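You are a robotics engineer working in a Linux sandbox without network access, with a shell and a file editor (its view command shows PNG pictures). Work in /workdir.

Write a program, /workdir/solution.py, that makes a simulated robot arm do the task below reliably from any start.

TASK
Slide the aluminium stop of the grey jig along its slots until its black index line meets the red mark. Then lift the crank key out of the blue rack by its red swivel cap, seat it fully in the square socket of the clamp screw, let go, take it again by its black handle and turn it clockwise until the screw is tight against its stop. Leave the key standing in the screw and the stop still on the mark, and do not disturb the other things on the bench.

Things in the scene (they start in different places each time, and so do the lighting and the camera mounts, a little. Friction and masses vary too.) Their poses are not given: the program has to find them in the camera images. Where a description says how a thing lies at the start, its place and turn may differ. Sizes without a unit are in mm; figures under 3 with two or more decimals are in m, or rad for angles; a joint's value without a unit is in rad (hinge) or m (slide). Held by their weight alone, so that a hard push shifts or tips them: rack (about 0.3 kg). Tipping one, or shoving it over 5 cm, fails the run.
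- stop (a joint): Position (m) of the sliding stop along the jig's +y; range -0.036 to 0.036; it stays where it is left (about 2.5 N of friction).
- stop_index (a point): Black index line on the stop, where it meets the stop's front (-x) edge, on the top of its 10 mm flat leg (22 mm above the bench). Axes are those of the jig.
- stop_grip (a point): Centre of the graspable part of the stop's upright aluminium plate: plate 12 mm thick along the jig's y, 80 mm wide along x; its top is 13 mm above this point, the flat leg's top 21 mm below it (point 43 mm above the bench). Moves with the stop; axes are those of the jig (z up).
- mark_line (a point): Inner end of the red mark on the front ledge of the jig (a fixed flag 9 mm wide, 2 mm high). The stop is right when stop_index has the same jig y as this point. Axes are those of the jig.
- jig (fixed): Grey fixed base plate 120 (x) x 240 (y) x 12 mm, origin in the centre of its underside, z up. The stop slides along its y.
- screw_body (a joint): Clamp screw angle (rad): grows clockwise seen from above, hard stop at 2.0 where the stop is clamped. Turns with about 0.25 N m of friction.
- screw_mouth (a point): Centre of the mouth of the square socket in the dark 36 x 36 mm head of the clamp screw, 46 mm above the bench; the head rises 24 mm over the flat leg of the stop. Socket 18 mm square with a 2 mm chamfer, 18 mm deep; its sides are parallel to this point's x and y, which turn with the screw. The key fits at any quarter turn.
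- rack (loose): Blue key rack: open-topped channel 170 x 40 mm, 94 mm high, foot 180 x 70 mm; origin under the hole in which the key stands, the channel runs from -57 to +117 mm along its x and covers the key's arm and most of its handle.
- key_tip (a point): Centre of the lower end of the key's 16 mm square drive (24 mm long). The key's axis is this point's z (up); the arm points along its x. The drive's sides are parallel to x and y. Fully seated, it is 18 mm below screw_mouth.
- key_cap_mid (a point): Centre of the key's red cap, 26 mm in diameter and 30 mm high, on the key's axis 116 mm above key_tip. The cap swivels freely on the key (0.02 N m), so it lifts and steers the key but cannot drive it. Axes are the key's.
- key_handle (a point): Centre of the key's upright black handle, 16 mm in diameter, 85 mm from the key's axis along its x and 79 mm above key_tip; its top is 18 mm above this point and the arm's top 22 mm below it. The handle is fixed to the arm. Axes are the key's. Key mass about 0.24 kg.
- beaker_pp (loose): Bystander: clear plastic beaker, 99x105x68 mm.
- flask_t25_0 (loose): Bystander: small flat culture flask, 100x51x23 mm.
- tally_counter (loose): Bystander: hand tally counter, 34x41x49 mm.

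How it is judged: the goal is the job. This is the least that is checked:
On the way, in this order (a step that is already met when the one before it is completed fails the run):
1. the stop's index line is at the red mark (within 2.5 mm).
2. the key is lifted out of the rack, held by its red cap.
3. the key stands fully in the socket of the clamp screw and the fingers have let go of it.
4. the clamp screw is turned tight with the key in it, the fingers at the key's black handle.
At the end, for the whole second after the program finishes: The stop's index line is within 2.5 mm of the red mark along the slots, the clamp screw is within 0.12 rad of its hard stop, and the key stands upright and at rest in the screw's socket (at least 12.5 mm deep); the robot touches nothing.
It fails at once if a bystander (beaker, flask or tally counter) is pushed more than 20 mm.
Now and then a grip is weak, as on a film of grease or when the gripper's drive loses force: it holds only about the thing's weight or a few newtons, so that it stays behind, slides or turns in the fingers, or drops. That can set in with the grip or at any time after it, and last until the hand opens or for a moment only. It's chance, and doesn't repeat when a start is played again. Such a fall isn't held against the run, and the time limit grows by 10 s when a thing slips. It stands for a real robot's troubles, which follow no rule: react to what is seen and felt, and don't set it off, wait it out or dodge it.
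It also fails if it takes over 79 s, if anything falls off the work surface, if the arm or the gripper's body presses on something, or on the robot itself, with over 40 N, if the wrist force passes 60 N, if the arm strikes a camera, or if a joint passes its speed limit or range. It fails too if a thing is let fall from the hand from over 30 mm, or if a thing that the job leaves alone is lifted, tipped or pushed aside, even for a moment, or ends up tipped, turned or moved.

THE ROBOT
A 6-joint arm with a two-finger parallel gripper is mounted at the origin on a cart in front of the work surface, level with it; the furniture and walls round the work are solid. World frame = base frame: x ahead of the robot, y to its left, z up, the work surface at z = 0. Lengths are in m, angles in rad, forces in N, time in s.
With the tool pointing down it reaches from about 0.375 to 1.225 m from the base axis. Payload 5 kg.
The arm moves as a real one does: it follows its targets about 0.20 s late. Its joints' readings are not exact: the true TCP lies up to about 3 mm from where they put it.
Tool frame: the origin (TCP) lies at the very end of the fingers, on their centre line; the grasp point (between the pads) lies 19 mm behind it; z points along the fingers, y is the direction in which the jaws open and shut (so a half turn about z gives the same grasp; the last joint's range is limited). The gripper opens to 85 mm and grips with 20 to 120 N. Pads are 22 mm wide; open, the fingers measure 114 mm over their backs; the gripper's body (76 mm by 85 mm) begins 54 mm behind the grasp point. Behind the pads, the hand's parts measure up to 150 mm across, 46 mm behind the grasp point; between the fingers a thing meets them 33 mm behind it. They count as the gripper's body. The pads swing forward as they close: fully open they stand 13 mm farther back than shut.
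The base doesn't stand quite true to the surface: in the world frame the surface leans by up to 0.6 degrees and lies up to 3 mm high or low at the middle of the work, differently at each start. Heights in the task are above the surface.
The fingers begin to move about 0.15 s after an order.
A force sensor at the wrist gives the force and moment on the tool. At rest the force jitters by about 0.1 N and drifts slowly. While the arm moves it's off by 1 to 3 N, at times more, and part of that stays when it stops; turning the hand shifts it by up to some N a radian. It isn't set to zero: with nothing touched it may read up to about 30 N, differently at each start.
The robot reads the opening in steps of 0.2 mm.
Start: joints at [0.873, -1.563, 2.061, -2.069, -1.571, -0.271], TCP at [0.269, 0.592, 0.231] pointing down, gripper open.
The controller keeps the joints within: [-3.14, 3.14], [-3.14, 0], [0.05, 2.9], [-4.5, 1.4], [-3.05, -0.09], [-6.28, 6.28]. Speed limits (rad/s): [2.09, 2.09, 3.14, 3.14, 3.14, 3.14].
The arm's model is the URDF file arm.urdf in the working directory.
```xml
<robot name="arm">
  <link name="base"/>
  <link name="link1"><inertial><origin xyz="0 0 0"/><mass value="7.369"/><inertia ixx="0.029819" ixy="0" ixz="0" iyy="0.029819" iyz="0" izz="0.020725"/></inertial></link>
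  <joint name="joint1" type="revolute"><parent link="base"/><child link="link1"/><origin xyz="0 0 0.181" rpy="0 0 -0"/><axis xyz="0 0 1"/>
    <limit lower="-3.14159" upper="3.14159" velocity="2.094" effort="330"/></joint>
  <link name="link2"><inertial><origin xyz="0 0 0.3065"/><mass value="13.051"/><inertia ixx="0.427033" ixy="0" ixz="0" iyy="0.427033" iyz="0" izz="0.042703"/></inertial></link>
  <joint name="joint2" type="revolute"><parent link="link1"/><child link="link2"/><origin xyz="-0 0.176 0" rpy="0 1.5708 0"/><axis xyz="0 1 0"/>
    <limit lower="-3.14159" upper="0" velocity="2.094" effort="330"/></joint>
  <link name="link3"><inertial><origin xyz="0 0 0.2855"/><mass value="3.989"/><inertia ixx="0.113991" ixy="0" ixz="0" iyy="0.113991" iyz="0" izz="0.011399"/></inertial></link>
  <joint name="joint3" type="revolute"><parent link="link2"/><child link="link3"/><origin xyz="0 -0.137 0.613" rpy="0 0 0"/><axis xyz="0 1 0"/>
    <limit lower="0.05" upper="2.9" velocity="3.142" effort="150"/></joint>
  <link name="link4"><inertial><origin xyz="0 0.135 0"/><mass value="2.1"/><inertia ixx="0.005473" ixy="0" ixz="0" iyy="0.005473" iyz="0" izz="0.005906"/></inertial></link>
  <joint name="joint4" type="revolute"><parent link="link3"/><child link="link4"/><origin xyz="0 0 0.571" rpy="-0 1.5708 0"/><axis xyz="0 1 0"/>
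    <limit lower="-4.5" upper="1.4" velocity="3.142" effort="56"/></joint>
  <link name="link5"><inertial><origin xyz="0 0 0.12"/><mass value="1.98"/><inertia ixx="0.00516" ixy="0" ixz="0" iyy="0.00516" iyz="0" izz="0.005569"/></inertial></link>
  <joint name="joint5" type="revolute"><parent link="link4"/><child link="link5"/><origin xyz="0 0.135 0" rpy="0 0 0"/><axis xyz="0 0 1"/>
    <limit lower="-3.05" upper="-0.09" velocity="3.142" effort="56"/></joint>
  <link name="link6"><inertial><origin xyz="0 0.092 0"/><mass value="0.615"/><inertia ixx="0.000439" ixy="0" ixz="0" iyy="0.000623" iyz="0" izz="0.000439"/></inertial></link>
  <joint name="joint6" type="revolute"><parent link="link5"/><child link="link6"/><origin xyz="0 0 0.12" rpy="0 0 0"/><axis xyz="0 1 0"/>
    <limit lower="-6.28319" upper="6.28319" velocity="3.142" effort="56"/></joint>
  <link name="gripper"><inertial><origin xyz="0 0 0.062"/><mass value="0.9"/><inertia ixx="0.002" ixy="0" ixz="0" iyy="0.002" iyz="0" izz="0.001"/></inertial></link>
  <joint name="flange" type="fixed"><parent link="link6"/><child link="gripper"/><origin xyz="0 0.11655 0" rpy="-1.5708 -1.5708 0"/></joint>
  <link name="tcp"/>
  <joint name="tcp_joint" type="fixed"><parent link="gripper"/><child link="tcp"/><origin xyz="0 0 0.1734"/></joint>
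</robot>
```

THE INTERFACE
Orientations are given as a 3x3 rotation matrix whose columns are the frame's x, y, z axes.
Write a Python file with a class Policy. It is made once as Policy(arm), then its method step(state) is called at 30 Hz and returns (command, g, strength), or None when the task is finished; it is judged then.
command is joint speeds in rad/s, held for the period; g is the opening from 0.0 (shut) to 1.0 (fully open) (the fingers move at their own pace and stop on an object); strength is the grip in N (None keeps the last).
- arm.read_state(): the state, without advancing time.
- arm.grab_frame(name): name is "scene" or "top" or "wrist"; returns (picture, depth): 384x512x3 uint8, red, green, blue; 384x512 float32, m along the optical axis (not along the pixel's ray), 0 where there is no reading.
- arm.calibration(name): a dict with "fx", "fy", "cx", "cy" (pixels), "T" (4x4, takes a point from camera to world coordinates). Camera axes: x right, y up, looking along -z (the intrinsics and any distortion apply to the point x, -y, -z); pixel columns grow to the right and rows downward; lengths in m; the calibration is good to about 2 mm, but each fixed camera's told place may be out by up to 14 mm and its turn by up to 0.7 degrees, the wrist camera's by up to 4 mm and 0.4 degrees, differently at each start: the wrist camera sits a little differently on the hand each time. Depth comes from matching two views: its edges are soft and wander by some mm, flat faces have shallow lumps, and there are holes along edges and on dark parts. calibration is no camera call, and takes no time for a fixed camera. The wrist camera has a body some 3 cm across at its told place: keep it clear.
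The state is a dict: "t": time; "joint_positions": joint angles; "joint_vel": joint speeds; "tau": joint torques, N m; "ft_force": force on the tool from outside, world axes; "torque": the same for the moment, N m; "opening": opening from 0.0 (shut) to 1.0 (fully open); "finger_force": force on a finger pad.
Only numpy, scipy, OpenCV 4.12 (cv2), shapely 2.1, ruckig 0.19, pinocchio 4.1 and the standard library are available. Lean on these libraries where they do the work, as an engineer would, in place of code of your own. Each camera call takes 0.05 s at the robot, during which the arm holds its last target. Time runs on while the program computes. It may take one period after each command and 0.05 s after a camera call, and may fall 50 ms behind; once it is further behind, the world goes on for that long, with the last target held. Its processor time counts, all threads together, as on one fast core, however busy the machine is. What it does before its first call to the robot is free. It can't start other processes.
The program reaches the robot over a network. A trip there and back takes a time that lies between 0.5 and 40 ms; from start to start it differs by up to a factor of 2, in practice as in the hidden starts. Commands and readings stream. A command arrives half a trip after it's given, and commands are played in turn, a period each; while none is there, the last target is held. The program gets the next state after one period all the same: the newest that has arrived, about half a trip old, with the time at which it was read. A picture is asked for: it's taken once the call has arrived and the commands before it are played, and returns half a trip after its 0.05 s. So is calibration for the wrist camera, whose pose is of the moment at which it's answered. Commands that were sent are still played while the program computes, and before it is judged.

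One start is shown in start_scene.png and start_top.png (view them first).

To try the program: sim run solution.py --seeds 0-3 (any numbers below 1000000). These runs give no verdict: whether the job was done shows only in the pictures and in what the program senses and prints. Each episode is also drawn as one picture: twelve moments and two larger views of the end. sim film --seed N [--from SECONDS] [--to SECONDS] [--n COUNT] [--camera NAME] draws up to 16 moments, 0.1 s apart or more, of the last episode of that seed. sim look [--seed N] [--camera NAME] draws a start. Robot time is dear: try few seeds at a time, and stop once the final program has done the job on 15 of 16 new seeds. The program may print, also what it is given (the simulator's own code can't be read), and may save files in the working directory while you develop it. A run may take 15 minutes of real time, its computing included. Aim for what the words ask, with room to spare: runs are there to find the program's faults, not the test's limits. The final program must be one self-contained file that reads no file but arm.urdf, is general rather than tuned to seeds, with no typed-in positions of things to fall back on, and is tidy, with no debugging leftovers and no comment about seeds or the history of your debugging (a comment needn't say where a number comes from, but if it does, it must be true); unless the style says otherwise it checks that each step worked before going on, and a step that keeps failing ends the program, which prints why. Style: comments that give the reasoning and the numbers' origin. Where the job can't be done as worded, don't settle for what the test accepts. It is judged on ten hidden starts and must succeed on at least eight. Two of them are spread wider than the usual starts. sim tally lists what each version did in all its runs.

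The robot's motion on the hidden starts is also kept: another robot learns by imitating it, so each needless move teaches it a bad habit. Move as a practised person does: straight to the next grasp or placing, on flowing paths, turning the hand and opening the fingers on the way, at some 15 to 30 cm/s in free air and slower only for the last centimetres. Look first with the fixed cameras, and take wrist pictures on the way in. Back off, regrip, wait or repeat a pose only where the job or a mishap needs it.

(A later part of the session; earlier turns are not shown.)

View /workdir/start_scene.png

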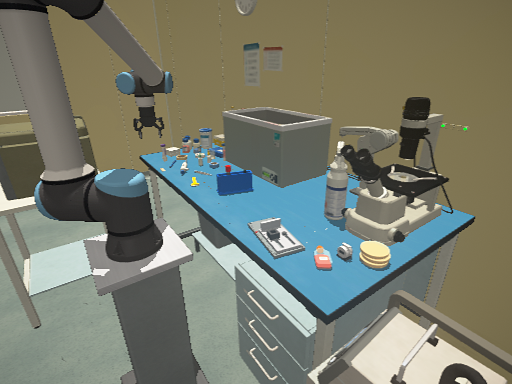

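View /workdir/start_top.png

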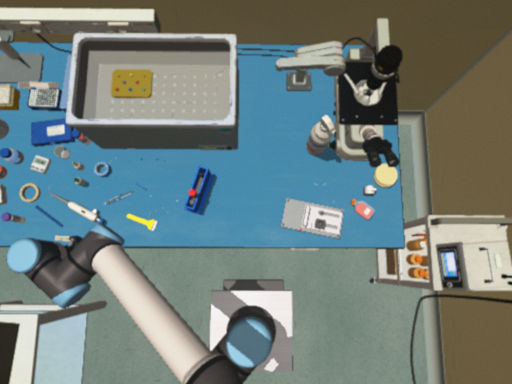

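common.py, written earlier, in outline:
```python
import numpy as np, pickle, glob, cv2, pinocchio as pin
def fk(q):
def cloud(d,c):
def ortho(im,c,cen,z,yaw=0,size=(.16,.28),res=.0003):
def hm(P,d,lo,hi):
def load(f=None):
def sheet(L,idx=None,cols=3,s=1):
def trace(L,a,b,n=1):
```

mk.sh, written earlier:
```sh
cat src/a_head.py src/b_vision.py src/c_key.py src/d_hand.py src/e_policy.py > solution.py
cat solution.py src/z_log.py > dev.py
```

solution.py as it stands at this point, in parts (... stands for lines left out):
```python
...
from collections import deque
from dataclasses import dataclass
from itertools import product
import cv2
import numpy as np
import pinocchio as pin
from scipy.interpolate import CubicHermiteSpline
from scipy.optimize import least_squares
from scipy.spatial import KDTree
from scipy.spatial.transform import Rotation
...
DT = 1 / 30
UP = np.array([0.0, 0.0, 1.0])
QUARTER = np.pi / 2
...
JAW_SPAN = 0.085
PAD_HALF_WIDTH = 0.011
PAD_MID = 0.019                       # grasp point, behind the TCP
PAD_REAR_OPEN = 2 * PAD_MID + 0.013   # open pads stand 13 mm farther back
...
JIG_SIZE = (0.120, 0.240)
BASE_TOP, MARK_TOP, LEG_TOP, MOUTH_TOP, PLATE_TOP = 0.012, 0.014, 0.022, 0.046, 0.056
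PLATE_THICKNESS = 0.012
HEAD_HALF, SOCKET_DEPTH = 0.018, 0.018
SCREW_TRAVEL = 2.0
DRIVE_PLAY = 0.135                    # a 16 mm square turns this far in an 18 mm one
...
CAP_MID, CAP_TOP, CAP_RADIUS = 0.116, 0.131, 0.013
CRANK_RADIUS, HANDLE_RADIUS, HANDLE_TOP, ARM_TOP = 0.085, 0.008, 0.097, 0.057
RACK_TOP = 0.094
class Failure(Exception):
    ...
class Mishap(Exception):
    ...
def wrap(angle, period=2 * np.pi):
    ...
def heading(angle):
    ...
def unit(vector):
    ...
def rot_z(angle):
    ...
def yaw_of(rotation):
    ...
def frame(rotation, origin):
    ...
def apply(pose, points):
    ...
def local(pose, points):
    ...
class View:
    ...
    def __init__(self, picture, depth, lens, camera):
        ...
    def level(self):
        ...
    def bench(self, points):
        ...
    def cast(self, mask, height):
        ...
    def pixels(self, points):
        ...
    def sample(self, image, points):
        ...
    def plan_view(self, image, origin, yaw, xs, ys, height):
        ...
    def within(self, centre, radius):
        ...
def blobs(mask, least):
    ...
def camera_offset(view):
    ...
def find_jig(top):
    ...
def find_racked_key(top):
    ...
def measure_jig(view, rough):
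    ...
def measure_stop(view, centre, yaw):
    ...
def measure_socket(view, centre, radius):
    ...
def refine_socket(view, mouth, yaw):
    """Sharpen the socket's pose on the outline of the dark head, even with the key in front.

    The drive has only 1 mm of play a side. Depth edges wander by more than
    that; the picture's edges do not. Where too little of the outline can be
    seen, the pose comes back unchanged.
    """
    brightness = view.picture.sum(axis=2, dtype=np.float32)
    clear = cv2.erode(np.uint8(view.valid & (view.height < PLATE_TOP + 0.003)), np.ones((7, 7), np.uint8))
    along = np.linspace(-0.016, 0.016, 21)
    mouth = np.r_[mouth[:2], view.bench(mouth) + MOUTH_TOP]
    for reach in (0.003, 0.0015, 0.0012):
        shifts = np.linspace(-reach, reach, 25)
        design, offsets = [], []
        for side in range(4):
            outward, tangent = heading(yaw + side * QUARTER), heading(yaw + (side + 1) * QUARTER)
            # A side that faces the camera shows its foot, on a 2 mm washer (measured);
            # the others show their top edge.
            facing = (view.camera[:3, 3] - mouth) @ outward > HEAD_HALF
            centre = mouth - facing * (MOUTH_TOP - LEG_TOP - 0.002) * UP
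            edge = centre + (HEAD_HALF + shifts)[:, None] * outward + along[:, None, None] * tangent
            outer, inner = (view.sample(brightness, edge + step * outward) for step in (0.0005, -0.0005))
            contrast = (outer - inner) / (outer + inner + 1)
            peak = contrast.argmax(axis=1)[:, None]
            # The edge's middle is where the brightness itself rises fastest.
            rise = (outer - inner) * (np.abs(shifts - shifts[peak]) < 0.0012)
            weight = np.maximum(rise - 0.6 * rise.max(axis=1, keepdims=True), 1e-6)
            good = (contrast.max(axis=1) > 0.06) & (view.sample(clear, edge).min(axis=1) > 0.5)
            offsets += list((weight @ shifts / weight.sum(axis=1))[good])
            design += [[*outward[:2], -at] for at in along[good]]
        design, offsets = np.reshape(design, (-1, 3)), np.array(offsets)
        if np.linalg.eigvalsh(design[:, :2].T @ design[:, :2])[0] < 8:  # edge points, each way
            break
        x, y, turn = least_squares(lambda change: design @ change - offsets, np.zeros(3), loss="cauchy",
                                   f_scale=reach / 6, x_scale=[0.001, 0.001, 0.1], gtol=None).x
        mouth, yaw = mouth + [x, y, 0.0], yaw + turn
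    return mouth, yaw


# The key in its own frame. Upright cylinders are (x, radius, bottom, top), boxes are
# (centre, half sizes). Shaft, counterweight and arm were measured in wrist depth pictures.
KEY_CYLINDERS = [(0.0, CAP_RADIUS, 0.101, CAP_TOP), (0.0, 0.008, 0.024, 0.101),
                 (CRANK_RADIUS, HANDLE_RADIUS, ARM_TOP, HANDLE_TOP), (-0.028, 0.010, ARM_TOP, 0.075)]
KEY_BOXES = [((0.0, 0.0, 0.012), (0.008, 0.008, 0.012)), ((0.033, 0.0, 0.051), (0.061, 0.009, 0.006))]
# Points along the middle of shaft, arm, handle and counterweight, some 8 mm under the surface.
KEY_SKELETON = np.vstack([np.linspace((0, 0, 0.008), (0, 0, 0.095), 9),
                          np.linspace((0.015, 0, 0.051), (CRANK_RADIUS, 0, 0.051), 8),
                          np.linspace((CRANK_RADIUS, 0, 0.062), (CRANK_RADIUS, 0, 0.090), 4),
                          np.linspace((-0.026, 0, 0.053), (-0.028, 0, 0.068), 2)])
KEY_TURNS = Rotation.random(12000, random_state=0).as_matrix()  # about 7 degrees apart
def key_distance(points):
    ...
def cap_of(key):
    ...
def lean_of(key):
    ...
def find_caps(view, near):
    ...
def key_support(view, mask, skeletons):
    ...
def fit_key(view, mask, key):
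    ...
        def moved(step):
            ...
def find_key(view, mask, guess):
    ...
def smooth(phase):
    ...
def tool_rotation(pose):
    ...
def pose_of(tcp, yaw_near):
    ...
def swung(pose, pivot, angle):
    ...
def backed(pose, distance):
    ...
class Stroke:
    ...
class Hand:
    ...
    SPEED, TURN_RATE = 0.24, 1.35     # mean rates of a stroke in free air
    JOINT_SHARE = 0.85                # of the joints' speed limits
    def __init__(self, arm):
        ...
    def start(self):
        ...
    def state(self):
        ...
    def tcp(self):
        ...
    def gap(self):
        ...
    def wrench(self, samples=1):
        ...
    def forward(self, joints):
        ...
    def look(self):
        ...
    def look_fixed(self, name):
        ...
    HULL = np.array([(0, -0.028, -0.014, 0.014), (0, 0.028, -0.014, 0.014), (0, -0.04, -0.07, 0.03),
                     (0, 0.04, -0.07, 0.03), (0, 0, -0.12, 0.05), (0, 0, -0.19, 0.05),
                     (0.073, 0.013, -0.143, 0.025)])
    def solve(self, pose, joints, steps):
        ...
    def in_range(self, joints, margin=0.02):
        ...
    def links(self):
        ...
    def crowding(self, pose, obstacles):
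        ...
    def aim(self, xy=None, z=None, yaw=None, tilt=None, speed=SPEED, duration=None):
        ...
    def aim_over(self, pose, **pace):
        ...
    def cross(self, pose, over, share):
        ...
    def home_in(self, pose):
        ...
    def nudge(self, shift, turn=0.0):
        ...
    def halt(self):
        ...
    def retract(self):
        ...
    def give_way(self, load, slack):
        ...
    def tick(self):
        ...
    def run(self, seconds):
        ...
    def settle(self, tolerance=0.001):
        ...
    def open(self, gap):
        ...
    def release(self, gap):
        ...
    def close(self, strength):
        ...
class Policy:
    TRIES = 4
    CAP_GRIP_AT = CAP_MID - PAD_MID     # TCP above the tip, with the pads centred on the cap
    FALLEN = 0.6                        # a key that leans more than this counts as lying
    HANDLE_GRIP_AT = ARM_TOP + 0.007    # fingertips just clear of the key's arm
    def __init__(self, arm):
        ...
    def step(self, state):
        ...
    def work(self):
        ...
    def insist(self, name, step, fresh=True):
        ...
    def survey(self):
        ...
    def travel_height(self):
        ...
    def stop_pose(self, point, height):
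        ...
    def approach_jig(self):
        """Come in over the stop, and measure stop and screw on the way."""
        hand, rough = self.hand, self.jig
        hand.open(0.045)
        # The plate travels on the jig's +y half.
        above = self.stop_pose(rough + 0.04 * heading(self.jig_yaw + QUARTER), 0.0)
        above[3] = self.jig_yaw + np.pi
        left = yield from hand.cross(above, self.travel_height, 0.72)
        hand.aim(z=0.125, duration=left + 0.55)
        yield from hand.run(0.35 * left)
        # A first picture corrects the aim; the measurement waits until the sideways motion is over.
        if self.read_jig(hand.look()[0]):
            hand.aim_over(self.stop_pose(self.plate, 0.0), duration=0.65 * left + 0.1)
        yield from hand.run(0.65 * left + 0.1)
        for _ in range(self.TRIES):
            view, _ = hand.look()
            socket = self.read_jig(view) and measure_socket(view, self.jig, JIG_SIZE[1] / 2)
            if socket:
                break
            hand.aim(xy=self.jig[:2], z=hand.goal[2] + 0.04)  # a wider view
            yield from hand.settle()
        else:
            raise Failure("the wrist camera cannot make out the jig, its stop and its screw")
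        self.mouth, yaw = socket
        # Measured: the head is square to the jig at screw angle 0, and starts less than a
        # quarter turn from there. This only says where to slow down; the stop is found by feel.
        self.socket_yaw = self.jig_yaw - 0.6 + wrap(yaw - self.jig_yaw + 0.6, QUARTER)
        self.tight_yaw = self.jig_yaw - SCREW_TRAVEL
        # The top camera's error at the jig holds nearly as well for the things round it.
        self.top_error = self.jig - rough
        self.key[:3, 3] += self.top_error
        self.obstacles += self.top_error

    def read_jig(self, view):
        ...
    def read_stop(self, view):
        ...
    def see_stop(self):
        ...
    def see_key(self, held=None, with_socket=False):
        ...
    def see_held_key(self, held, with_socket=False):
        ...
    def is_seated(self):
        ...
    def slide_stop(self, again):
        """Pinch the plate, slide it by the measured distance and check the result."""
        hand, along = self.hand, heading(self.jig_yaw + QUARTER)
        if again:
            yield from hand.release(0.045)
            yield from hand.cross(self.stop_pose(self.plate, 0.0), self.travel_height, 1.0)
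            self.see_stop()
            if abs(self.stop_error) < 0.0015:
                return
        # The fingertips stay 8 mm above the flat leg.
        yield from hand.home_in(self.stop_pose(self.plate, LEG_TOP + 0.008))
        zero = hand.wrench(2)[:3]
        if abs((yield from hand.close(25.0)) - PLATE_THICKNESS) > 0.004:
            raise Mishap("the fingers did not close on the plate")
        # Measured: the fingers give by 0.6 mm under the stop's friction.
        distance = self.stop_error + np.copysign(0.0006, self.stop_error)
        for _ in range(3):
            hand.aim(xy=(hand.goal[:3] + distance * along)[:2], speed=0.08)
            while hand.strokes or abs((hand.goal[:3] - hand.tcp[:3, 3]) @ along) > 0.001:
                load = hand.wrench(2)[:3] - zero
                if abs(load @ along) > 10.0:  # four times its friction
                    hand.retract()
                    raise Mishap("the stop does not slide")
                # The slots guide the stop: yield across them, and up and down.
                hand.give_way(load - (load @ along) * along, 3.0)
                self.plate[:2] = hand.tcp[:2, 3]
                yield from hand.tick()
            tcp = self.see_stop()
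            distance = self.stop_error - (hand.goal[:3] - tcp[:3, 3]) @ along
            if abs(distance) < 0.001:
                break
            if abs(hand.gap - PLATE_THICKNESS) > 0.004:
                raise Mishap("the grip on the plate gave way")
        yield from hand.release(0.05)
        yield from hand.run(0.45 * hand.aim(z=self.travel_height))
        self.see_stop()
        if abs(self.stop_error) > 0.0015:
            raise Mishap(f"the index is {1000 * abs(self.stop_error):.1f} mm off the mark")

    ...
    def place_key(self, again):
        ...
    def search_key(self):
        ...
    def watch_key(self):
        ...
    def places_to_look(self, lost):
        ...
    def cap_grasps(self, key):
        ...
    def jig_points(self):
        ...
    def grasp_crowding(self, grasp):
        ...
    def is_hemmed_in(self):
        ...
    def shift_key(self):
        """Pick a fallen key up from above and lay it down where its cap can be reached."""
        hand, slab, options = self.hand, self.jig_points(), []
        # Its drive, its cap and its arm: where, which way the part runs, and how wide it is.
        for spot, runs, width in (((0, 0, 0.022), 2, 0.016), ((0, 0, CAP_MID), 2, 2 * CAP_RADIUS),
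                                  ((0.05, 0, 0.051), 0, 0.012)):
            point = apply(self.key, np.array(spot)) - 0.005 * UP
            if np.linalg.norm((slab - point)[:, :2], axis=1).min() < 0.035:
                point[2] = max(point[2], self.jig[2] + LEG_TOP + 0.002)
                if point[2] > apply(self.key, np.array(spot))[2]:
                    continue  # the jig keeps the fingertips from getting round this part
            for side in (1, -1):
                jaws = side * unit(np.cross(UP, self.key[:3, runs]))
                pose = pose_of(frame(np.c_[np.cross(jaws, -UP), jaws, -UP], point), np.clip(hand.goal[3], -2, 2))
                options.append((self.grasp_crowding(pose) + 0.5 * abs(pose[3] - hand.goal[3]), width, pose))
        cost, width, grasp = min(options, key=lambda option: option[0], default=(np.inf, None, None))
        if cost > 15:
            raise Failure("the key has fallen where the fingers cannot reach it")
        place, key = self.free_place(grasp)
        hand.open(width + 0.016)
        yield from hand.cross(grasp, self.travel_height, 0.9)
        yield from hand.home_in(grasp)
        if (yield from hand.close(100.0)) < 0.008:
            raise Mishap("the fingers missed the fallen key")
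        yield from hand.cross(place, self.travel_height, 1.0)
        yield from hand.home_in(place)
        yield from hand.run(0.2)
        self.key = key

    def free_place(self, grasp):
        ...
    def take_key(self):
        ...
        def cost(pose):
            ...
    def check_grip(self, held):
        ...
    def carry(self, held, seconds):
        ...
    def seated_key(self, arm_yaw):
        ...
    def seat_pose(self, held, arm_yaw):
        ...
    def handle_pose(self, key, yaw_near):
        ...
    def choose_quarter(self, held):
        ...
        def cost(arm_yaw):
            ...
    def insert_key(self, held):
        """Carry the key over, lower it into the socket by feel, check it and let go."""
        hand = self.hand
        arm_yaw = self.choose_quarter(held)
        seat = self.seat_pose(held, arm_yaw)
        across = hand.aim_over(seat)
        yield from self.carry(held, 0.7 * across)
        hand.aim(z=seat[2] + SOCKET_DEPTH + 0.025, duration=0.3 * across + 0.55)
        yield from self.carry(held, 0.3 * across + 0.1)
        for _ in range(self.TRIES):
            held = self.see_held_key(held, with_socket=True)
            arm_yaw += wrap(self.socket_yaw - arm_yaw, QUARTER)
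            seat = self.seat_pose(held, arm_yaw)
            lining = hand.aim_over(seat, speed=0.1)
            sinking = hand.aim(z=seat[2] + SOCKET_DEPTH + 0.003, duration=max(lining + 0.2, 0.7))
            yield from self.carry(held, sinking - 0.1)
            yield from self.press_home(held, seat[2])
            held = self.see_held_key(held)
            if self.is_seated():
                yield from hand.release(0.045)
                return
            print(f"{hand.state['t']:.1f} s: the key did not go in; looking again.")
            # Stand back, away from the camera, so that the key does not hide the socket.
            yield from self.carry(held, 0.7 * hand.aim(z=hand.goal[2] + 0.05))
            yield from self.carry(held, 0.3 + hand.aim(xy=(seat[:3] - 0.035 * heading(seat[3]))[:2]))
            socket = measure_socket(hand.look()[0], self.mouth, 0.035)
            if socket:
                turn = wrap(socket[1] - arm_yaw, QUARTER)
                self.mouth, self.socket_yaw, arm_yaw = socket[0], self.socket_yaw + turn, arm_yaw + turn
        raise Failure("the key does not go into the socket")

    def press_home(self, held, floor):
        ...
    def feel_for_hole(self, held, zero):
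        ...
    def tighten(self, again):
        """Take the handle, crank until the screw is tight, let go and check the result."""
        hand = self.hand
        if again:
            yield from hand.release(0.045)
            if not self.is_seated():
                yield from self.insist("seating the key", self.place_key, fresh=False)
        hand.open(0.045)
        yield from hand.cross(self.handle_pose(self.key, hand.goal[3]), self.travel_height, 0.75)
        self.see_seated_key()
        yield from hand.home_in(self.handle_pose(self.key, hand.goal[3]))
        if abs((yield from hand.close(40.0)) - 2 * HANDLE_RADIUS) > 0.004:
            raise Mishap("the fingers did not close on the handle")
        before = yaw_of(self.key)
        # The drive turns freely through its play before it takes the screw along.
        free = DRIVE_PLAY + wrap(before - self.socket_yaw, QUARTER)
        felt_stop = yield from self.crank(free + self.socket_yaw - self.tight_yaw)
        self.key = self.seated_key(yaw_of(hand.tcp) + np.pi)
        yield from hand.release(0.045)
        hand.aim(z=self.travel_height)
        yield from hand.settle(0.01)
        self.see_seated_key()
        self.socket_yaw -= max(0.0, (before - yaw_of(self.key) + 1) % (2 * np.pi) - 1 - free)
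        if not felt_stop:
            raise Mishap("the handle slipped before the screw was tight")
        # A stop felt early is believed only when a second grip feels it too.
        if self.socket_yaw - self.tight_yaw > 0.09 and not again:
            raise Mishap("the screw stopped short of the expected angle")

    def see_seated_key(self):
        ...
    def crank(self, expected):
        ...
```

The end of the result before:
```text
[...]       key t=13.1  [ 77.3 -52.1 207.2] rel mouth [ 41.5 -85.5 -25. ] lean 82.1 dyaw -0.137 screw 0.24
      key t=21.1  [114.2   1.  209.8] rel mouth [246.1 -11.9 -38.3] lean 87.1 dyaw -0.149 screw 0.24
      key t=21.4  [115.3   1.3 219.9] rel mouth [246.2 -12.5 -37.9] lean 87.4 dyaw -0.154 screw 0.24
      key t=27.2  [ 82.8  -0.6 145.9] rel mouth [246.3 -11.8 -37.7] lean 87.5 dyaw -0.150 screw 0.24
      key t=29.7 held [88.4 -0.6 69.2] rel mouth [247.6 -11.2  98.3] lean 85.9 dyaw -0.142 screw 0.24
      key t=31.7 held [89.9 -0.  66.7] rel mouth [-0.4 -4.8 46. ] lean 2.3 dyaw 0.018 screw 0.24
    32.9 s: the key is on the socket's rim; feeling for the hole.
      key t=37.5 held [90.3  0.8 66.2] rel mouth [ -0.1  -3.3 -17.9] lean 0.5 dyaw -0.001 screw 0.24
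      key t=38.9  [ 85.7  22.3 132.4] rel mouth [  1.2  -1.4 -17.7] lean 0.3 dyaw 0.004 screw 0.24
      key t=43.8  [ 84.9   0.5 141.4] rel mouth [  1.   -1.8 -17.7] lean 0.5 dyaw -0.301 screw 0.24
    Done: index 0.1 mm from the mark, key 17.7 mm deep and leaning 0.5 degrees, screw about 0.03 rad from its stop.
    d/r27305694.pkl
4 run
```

```bash
cd /workdir; python3 -c "
from common import *
A=load('d/r27290246.pkl'); trace(A,16.8,18.3,3)
A['views']=[v for v in A['views'] if 13<v[3]<21]; sheet(A,None,3)"; sim film --seed 31 --from 16.8 --to 18.1 --n 4 --camera wrist;  cp $(ls -t pics/*.png | head -1) m2.png
```

View /workdir/m.png

View /workdir/m2.png

```text
16.81 [ 615.1 -189.3  128.9] [ -0.4   0.3 -41.6] 0.465 [-4.2 -3.1  0.5] [-0.03  0.05  0.03] 28.0 0
16.91 [ 615.1 -189.3  110.2] [ -0.4   0.3 -40. ] 0.465 [-5.5 -3.1  0.3] [-0.03  0.06  0.05] 28.0 0
17.01 [ 615.1 -189.3   91.9] [ -0.4   0.3 -37. ] 0.465 [-5.  -2.2 -0. ] [-0.05  0.06  0.02] 28.0 0
17.11 [ 615.  -189.2   74.8] [ -0.3   0.2 -32.8] 0.465 [-4.3 -2.5 -0.2] [-0.03  0.06  0.02] 28.0 0
17.21 [ 615.  -189.2   59.5] [ -0.3   0.2 -27.7] 0.465 [-5.2 -2.9 -0.2] [-0.03  0.06  0.04] 28.0 0
17.31 [ 614.8 -189.1   46.3] [ -0.2   0.1 -21.8] 0.465 [-4.7 -2.5  0.6] [-0.02  0.06  0.03] 28.0 0
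17.41 [ 614.7 -189.1   35.8] [ -0.1   0.1 -15.9] 0.465 [-4.5 -2.4  0.8] [-0.03  0.07  0.02] 28.0 0
17.51 [ 614.6 -189.    27.8] [  0.    0.  -10.2] 0.465 [-4.5 -2.5 -0.1] [-0.04  0.06  0.03] 28.0 0
17.61 [ 614.6 -189.    22.5] [ 0.1 -0.  -5.5] 0.465 [-5.  -2.7  0.5] [-0.03  0.06  0.04] 28.0 0
17.71 [ 614.6 -189.    19.4] [ 0.1 -0.  -2.4] 0.465 [-4.7 -2.7  0.5] [-0.03  0.06  0.04] 28.0 0
17.81 [ 614.6 -189.    17.9] [ 0.1 -0.  -1. ] 0.465 [-4.8 -2.8  0.7] [-0.04  0.05  0.03] 28.0 0
17.91 [ 614.6 -189.    17.3] [ 0.  -0.  -0.4] 0.465 [-4.6 -2.8  0.4] [-0.05  0.06  0.04] 22.1 0
18.01 [ 614.7 -189.    17.1] [-0.  -0.  -0.2] 0.465 [-4.1 -3.3  3.3] [-0.19 -0.08  0.11] 8.1 63
18.11 [ 614.8 -189.1   17.2] [-0.2  0.1 -0.3] 0.465 [-5.2 -2.3  5. ] [0.15 0.29 0.08] 6.9 100
18.21 [ 614.9 -189.1   17.2] [-0.2  0.1 -0.3] 0.465 [-5.2 -2.3  5.3] [0.16 0.31 0.08] 6.9 100
picture: /workdir/pics/part_2_31.png
```

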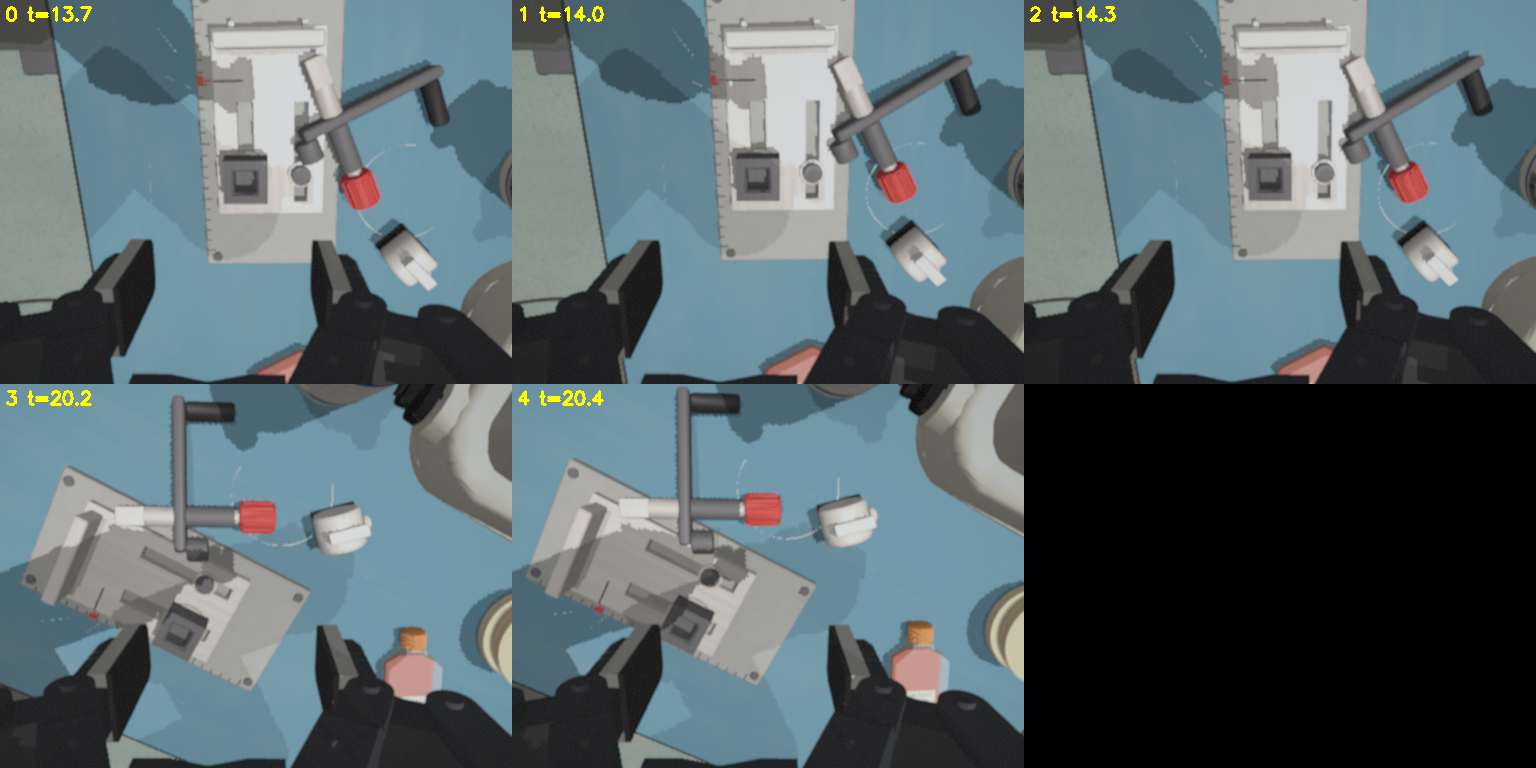

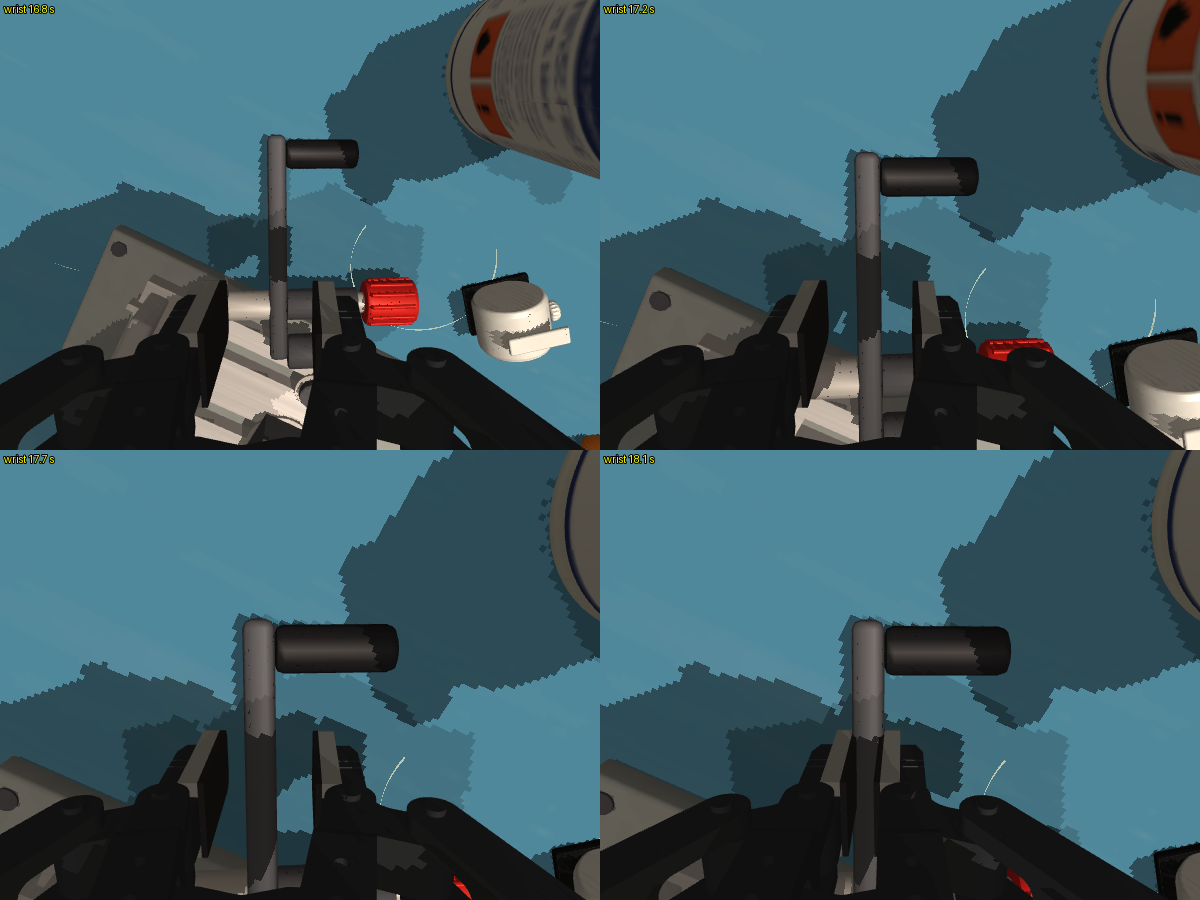

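```bash
cd /workdir; python3 - <<'E'
def rep(a,b,cnt=1):
    global s
    assert s.count(a)>=1,a
    s=s.replace(a,b)
s=open('src/c_key.py').read()
rep("((0.033, 0.0, 0.051), (0.061, 0.009, 0.006))","((0.033, 0.0, 0.052), (0.061, 0.009, 0.005))")
open('src/c_key.py','w').write(s)
s=open('src/e_policy.py').read()
rep("((0.05, 0, 0.051), 0, 0.012)","((0.05, 0, 0.052), 0, 0.010)")
rep("hand.close(100.0)) < 0.008","hand.close(80.0)) < width / 2")
rep("        hand.open(0.045)\n        # The plate","        hand.open(self.PLATE_GAP)\n        # The plate")
rep('''            yield from hand.release(0.045)
            yield from hand.cross(self.stop''','''            yield from hand.release(self.PLATE_GAP)
            yield from hand.cross(self.stop''')
rep("hand.release(0.05)\n        yield from hand.run(0.45","hand.release(self.PLATE_GAP)\n        yield from hand.run(0.45")
rep("    FALLEN =","    PLATE_GAP = 0.038                   # any wider, and a finger comes close to the screw's head\n    FALLEN =")
open('src/e_policy.py','w').write(s)
E
sh mk.sh; cat > tc.py <<'E'
from common import *
exec(open('solution.py').read())
B=[];J=[];M=[];K=[]
for f in sorted(glob.glob('d/r*.pkl')):
    L=load(f)
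    for k in (1,3):
        p,d,c,t=L['views'][k]; v=View(p,d,c,c['T']).level(); r,g,b=p.astype(float).transpose(2,0,1)
        if k==1: cen=find_jig(v)[0]; key=find_racked_key(v)
        near=v.within(cen,.15); m=near&(abs(v.height)<.004)&v.blue; j=v.within(cen,.05)&(v.height>.009)&~v.red
        B.append((k,np.percentile((b/r)[m],2),np.percentile((b-r)[m],2),np.percentile((b/g)[m],98))); J.append((k,np.percentile((b/r)[j],90)))
        if k==1: q=v.within(key[:3,3],.1)&(v.height>.06)&v.blue; K.append(np.median((b/g)[q]))
        else: M.append((v.red&v.within(cen,.13)).sum())
B=np.array(B);J=np.array(J)
for k in (1,3): print(k,B[B[:,0]==k].min(0),B[B[:,0]==k].max(0),J[J[:,0]==k].max(0))
print(min(K),min(M),max(M))
E
python3 tc.py; cat > plot.py <<'E'
from common import *
import sys
L=load(sys.argv[1] if len(sys.argv)>1 else None); t=np.array([s['t'] for s,*_ in L['log']]); P=np.array([T[:3,3] for _,_,T,_ in L['log']])
v=np.linalg.norm(np.gradient(P,t,axis=0),axis=1); yw=np.unwrap([np.arctan2(T[1,0],T[0,0]) for _,_,T,_ in L['log']]); o=np.array([s['opening'] for s,*_ in L['log']])
im=np.full((600,1800,3),255,'u1')
for k in range(25): cv2.line(im,(k*75,0),(k*75,600),(220,220,220)); cv2.putText(im,str(k),(k*75,595),0,.5,0)
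for k in range(6): cv2.line(im,(0,570-k*100),(1800,570-k*100),(220,220,220))
for y,c in ((v*1000,(0,0,255)),(P[:,2]*2000,(255,0,0)),(abs(np.gradient(yw,t))*100,(0,160,0)),(o*200,(0,0,0))): cv2.polylines(im,[np.int32(np.c_[t*75,570-y])],False,c,2)
cv2.imwrite('m.png',im)
E
sim run dev.py --seeds 35 | grep -v 'stop t\|key t'; python3 plot.py
```

View /workdir/m.png

```text
1 [ 1.      1.4761 41.46    1.1506] [ 1.      1.9318 88.      1.3172] [1.     1.1335]
3 [ 3.      1.5301 26.      1.1364] [ 3.      1.8286 49.      1.2429] [3.     1.6154]
1.6721344537815126 72 874
seed 35: ran (22.67 s, 0.11 s of it while the program computed)
  peaks (forces smoothed over 0.04 s; joint_speed as a share of its limit): {'wrist_N': 15.06, 'joint_speed': 0.72}
  printed:
    Done: index 1.2 mm from the mark, key 18.0 mm deep and leaning 0.4 degrees, screw about 0.02 rad from its stop.
    d/r27411667.pkl
seed 35 drawn, picture: /workdir/pics/film_54_35.png
1 run
/workdir/tc.py:10: RuntimeWarning: divide by zero encountered in divide
  B.append((k,np.percentile((b/r)[m],2),np.percentile((b-r)[m],2),np.percentile((b/g)[m],98))); J.append((k,np.percentile((b/r)[j],90)))
/workdir/tc.py:10: RuntimeWarning: invalid value encountered in divide
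  B.append((k,np.percentile((b/r)[m],2),np.percentile((b-r)[m],2),np.percentile((b/g)[m],98))); J.append((k,np.percentile((b/r)[j],90)))
/workdir/tc.py:11: RuntimeWarning: divide by zero encountered in divide
  if k==1: q=v.within(key[:3,3],.1)&(v.height>.06)&v.blue; K.append(np.median((b/g)[q]))
/workdir/tc.py:11: RuntimeWarning: invalid value encountered in divide
  if k==1: q=v.within(key[:3,3],.1)&(v.height>.06)&v.blue; K.append(np.median((b/g)[q]))
```

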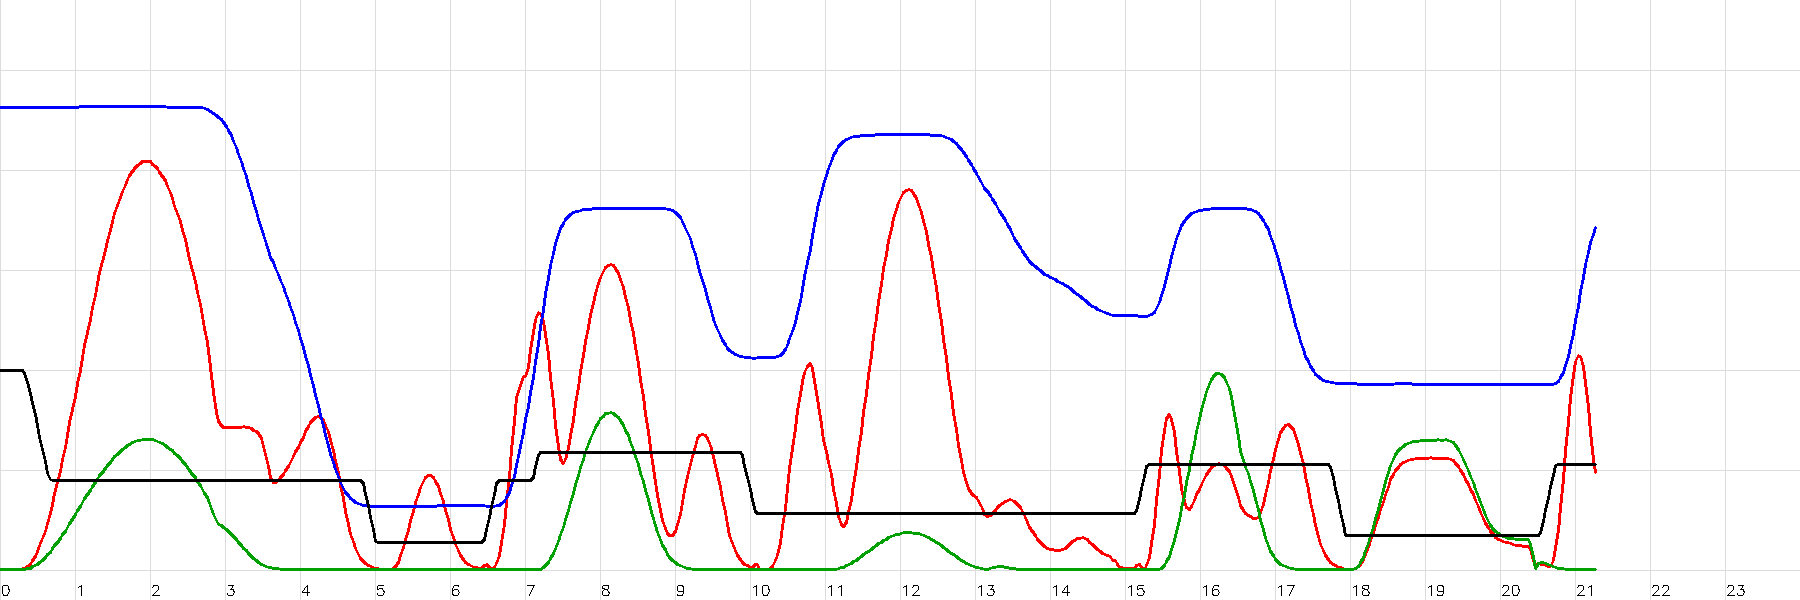

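```bash
cd /workdir; python3 -c "
from common import *
for f in sorted(glob.glob('d/r*.pkl')):
    L=load(f); seg=[(s,T) for s,p,T,o in L['log'] if o==0 and 35<s['finger_force']<50 and abs(s['opening']*85-15)<2]
    if len(seg)<50: continue
    seg=seg[-90:]
    W=np.array([np.r_[s['ft_force'],s['torque']] for s,T in seg]); W=(W[1:]+W[:-1])/2; W-=W[0]
    m=np.array([np.cross(-.085*T[:3,0],w[:3])[2]+w[5] for (s,T),w in zip(seg[1:],W)])
    r=np.array([m[i]-np.median(m[max(0,i-29):i-4]) for i in range(6,len(m))]); k=np.argmax(r>.65) if r.max()>.65 else len(r)
    print(f,'early max %.2f'%r[:max(k-15,1)].max(),'peak rise %.2f'%r.max(),'Fmax %.1f'%np.linalg.norm(W[:,:3],axis=1).max())
" | sort -k4 | tail -12
```

```text
d/r26317195.pkl early max 0.36 peak rise 0.51 Fmax 12.8
d/r27097541.pkl early max 0.36 peak rise 0.54 Fmax 7.5
d/r27097819.pkl early max 0.36 peak rise 0.55 Fmax 10.8
d/r27237427.pkl early max 0.36 peak rise 0.58 Fmax 12.4
d/r27235797.pkl early max 0.36 peak rise 0.64 Fmax 7.7
d/r26816969.pkl early max 0.37 peak rise 0.59 Fmax 13.9
d/r26614081.pkl early max 0.37 peak rise 0.60 Fmax 23.1
d/r26650640.pkl early max 0.39 peak rise 0.58 Fmax 10.9
d/r26650349.pkl early max 0.41 peak rise 0.63 Fmax 8.9
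d/r27132514.pkl early max 0.42 peak rise 0.62 Fmax 25.3
d/r26963808.pkl early max 0.45 peak rise 0.58 Fmax 11.7
d/r26971870.pkl early max 0.47 peak rise 0.51 Fmax 20.4
```

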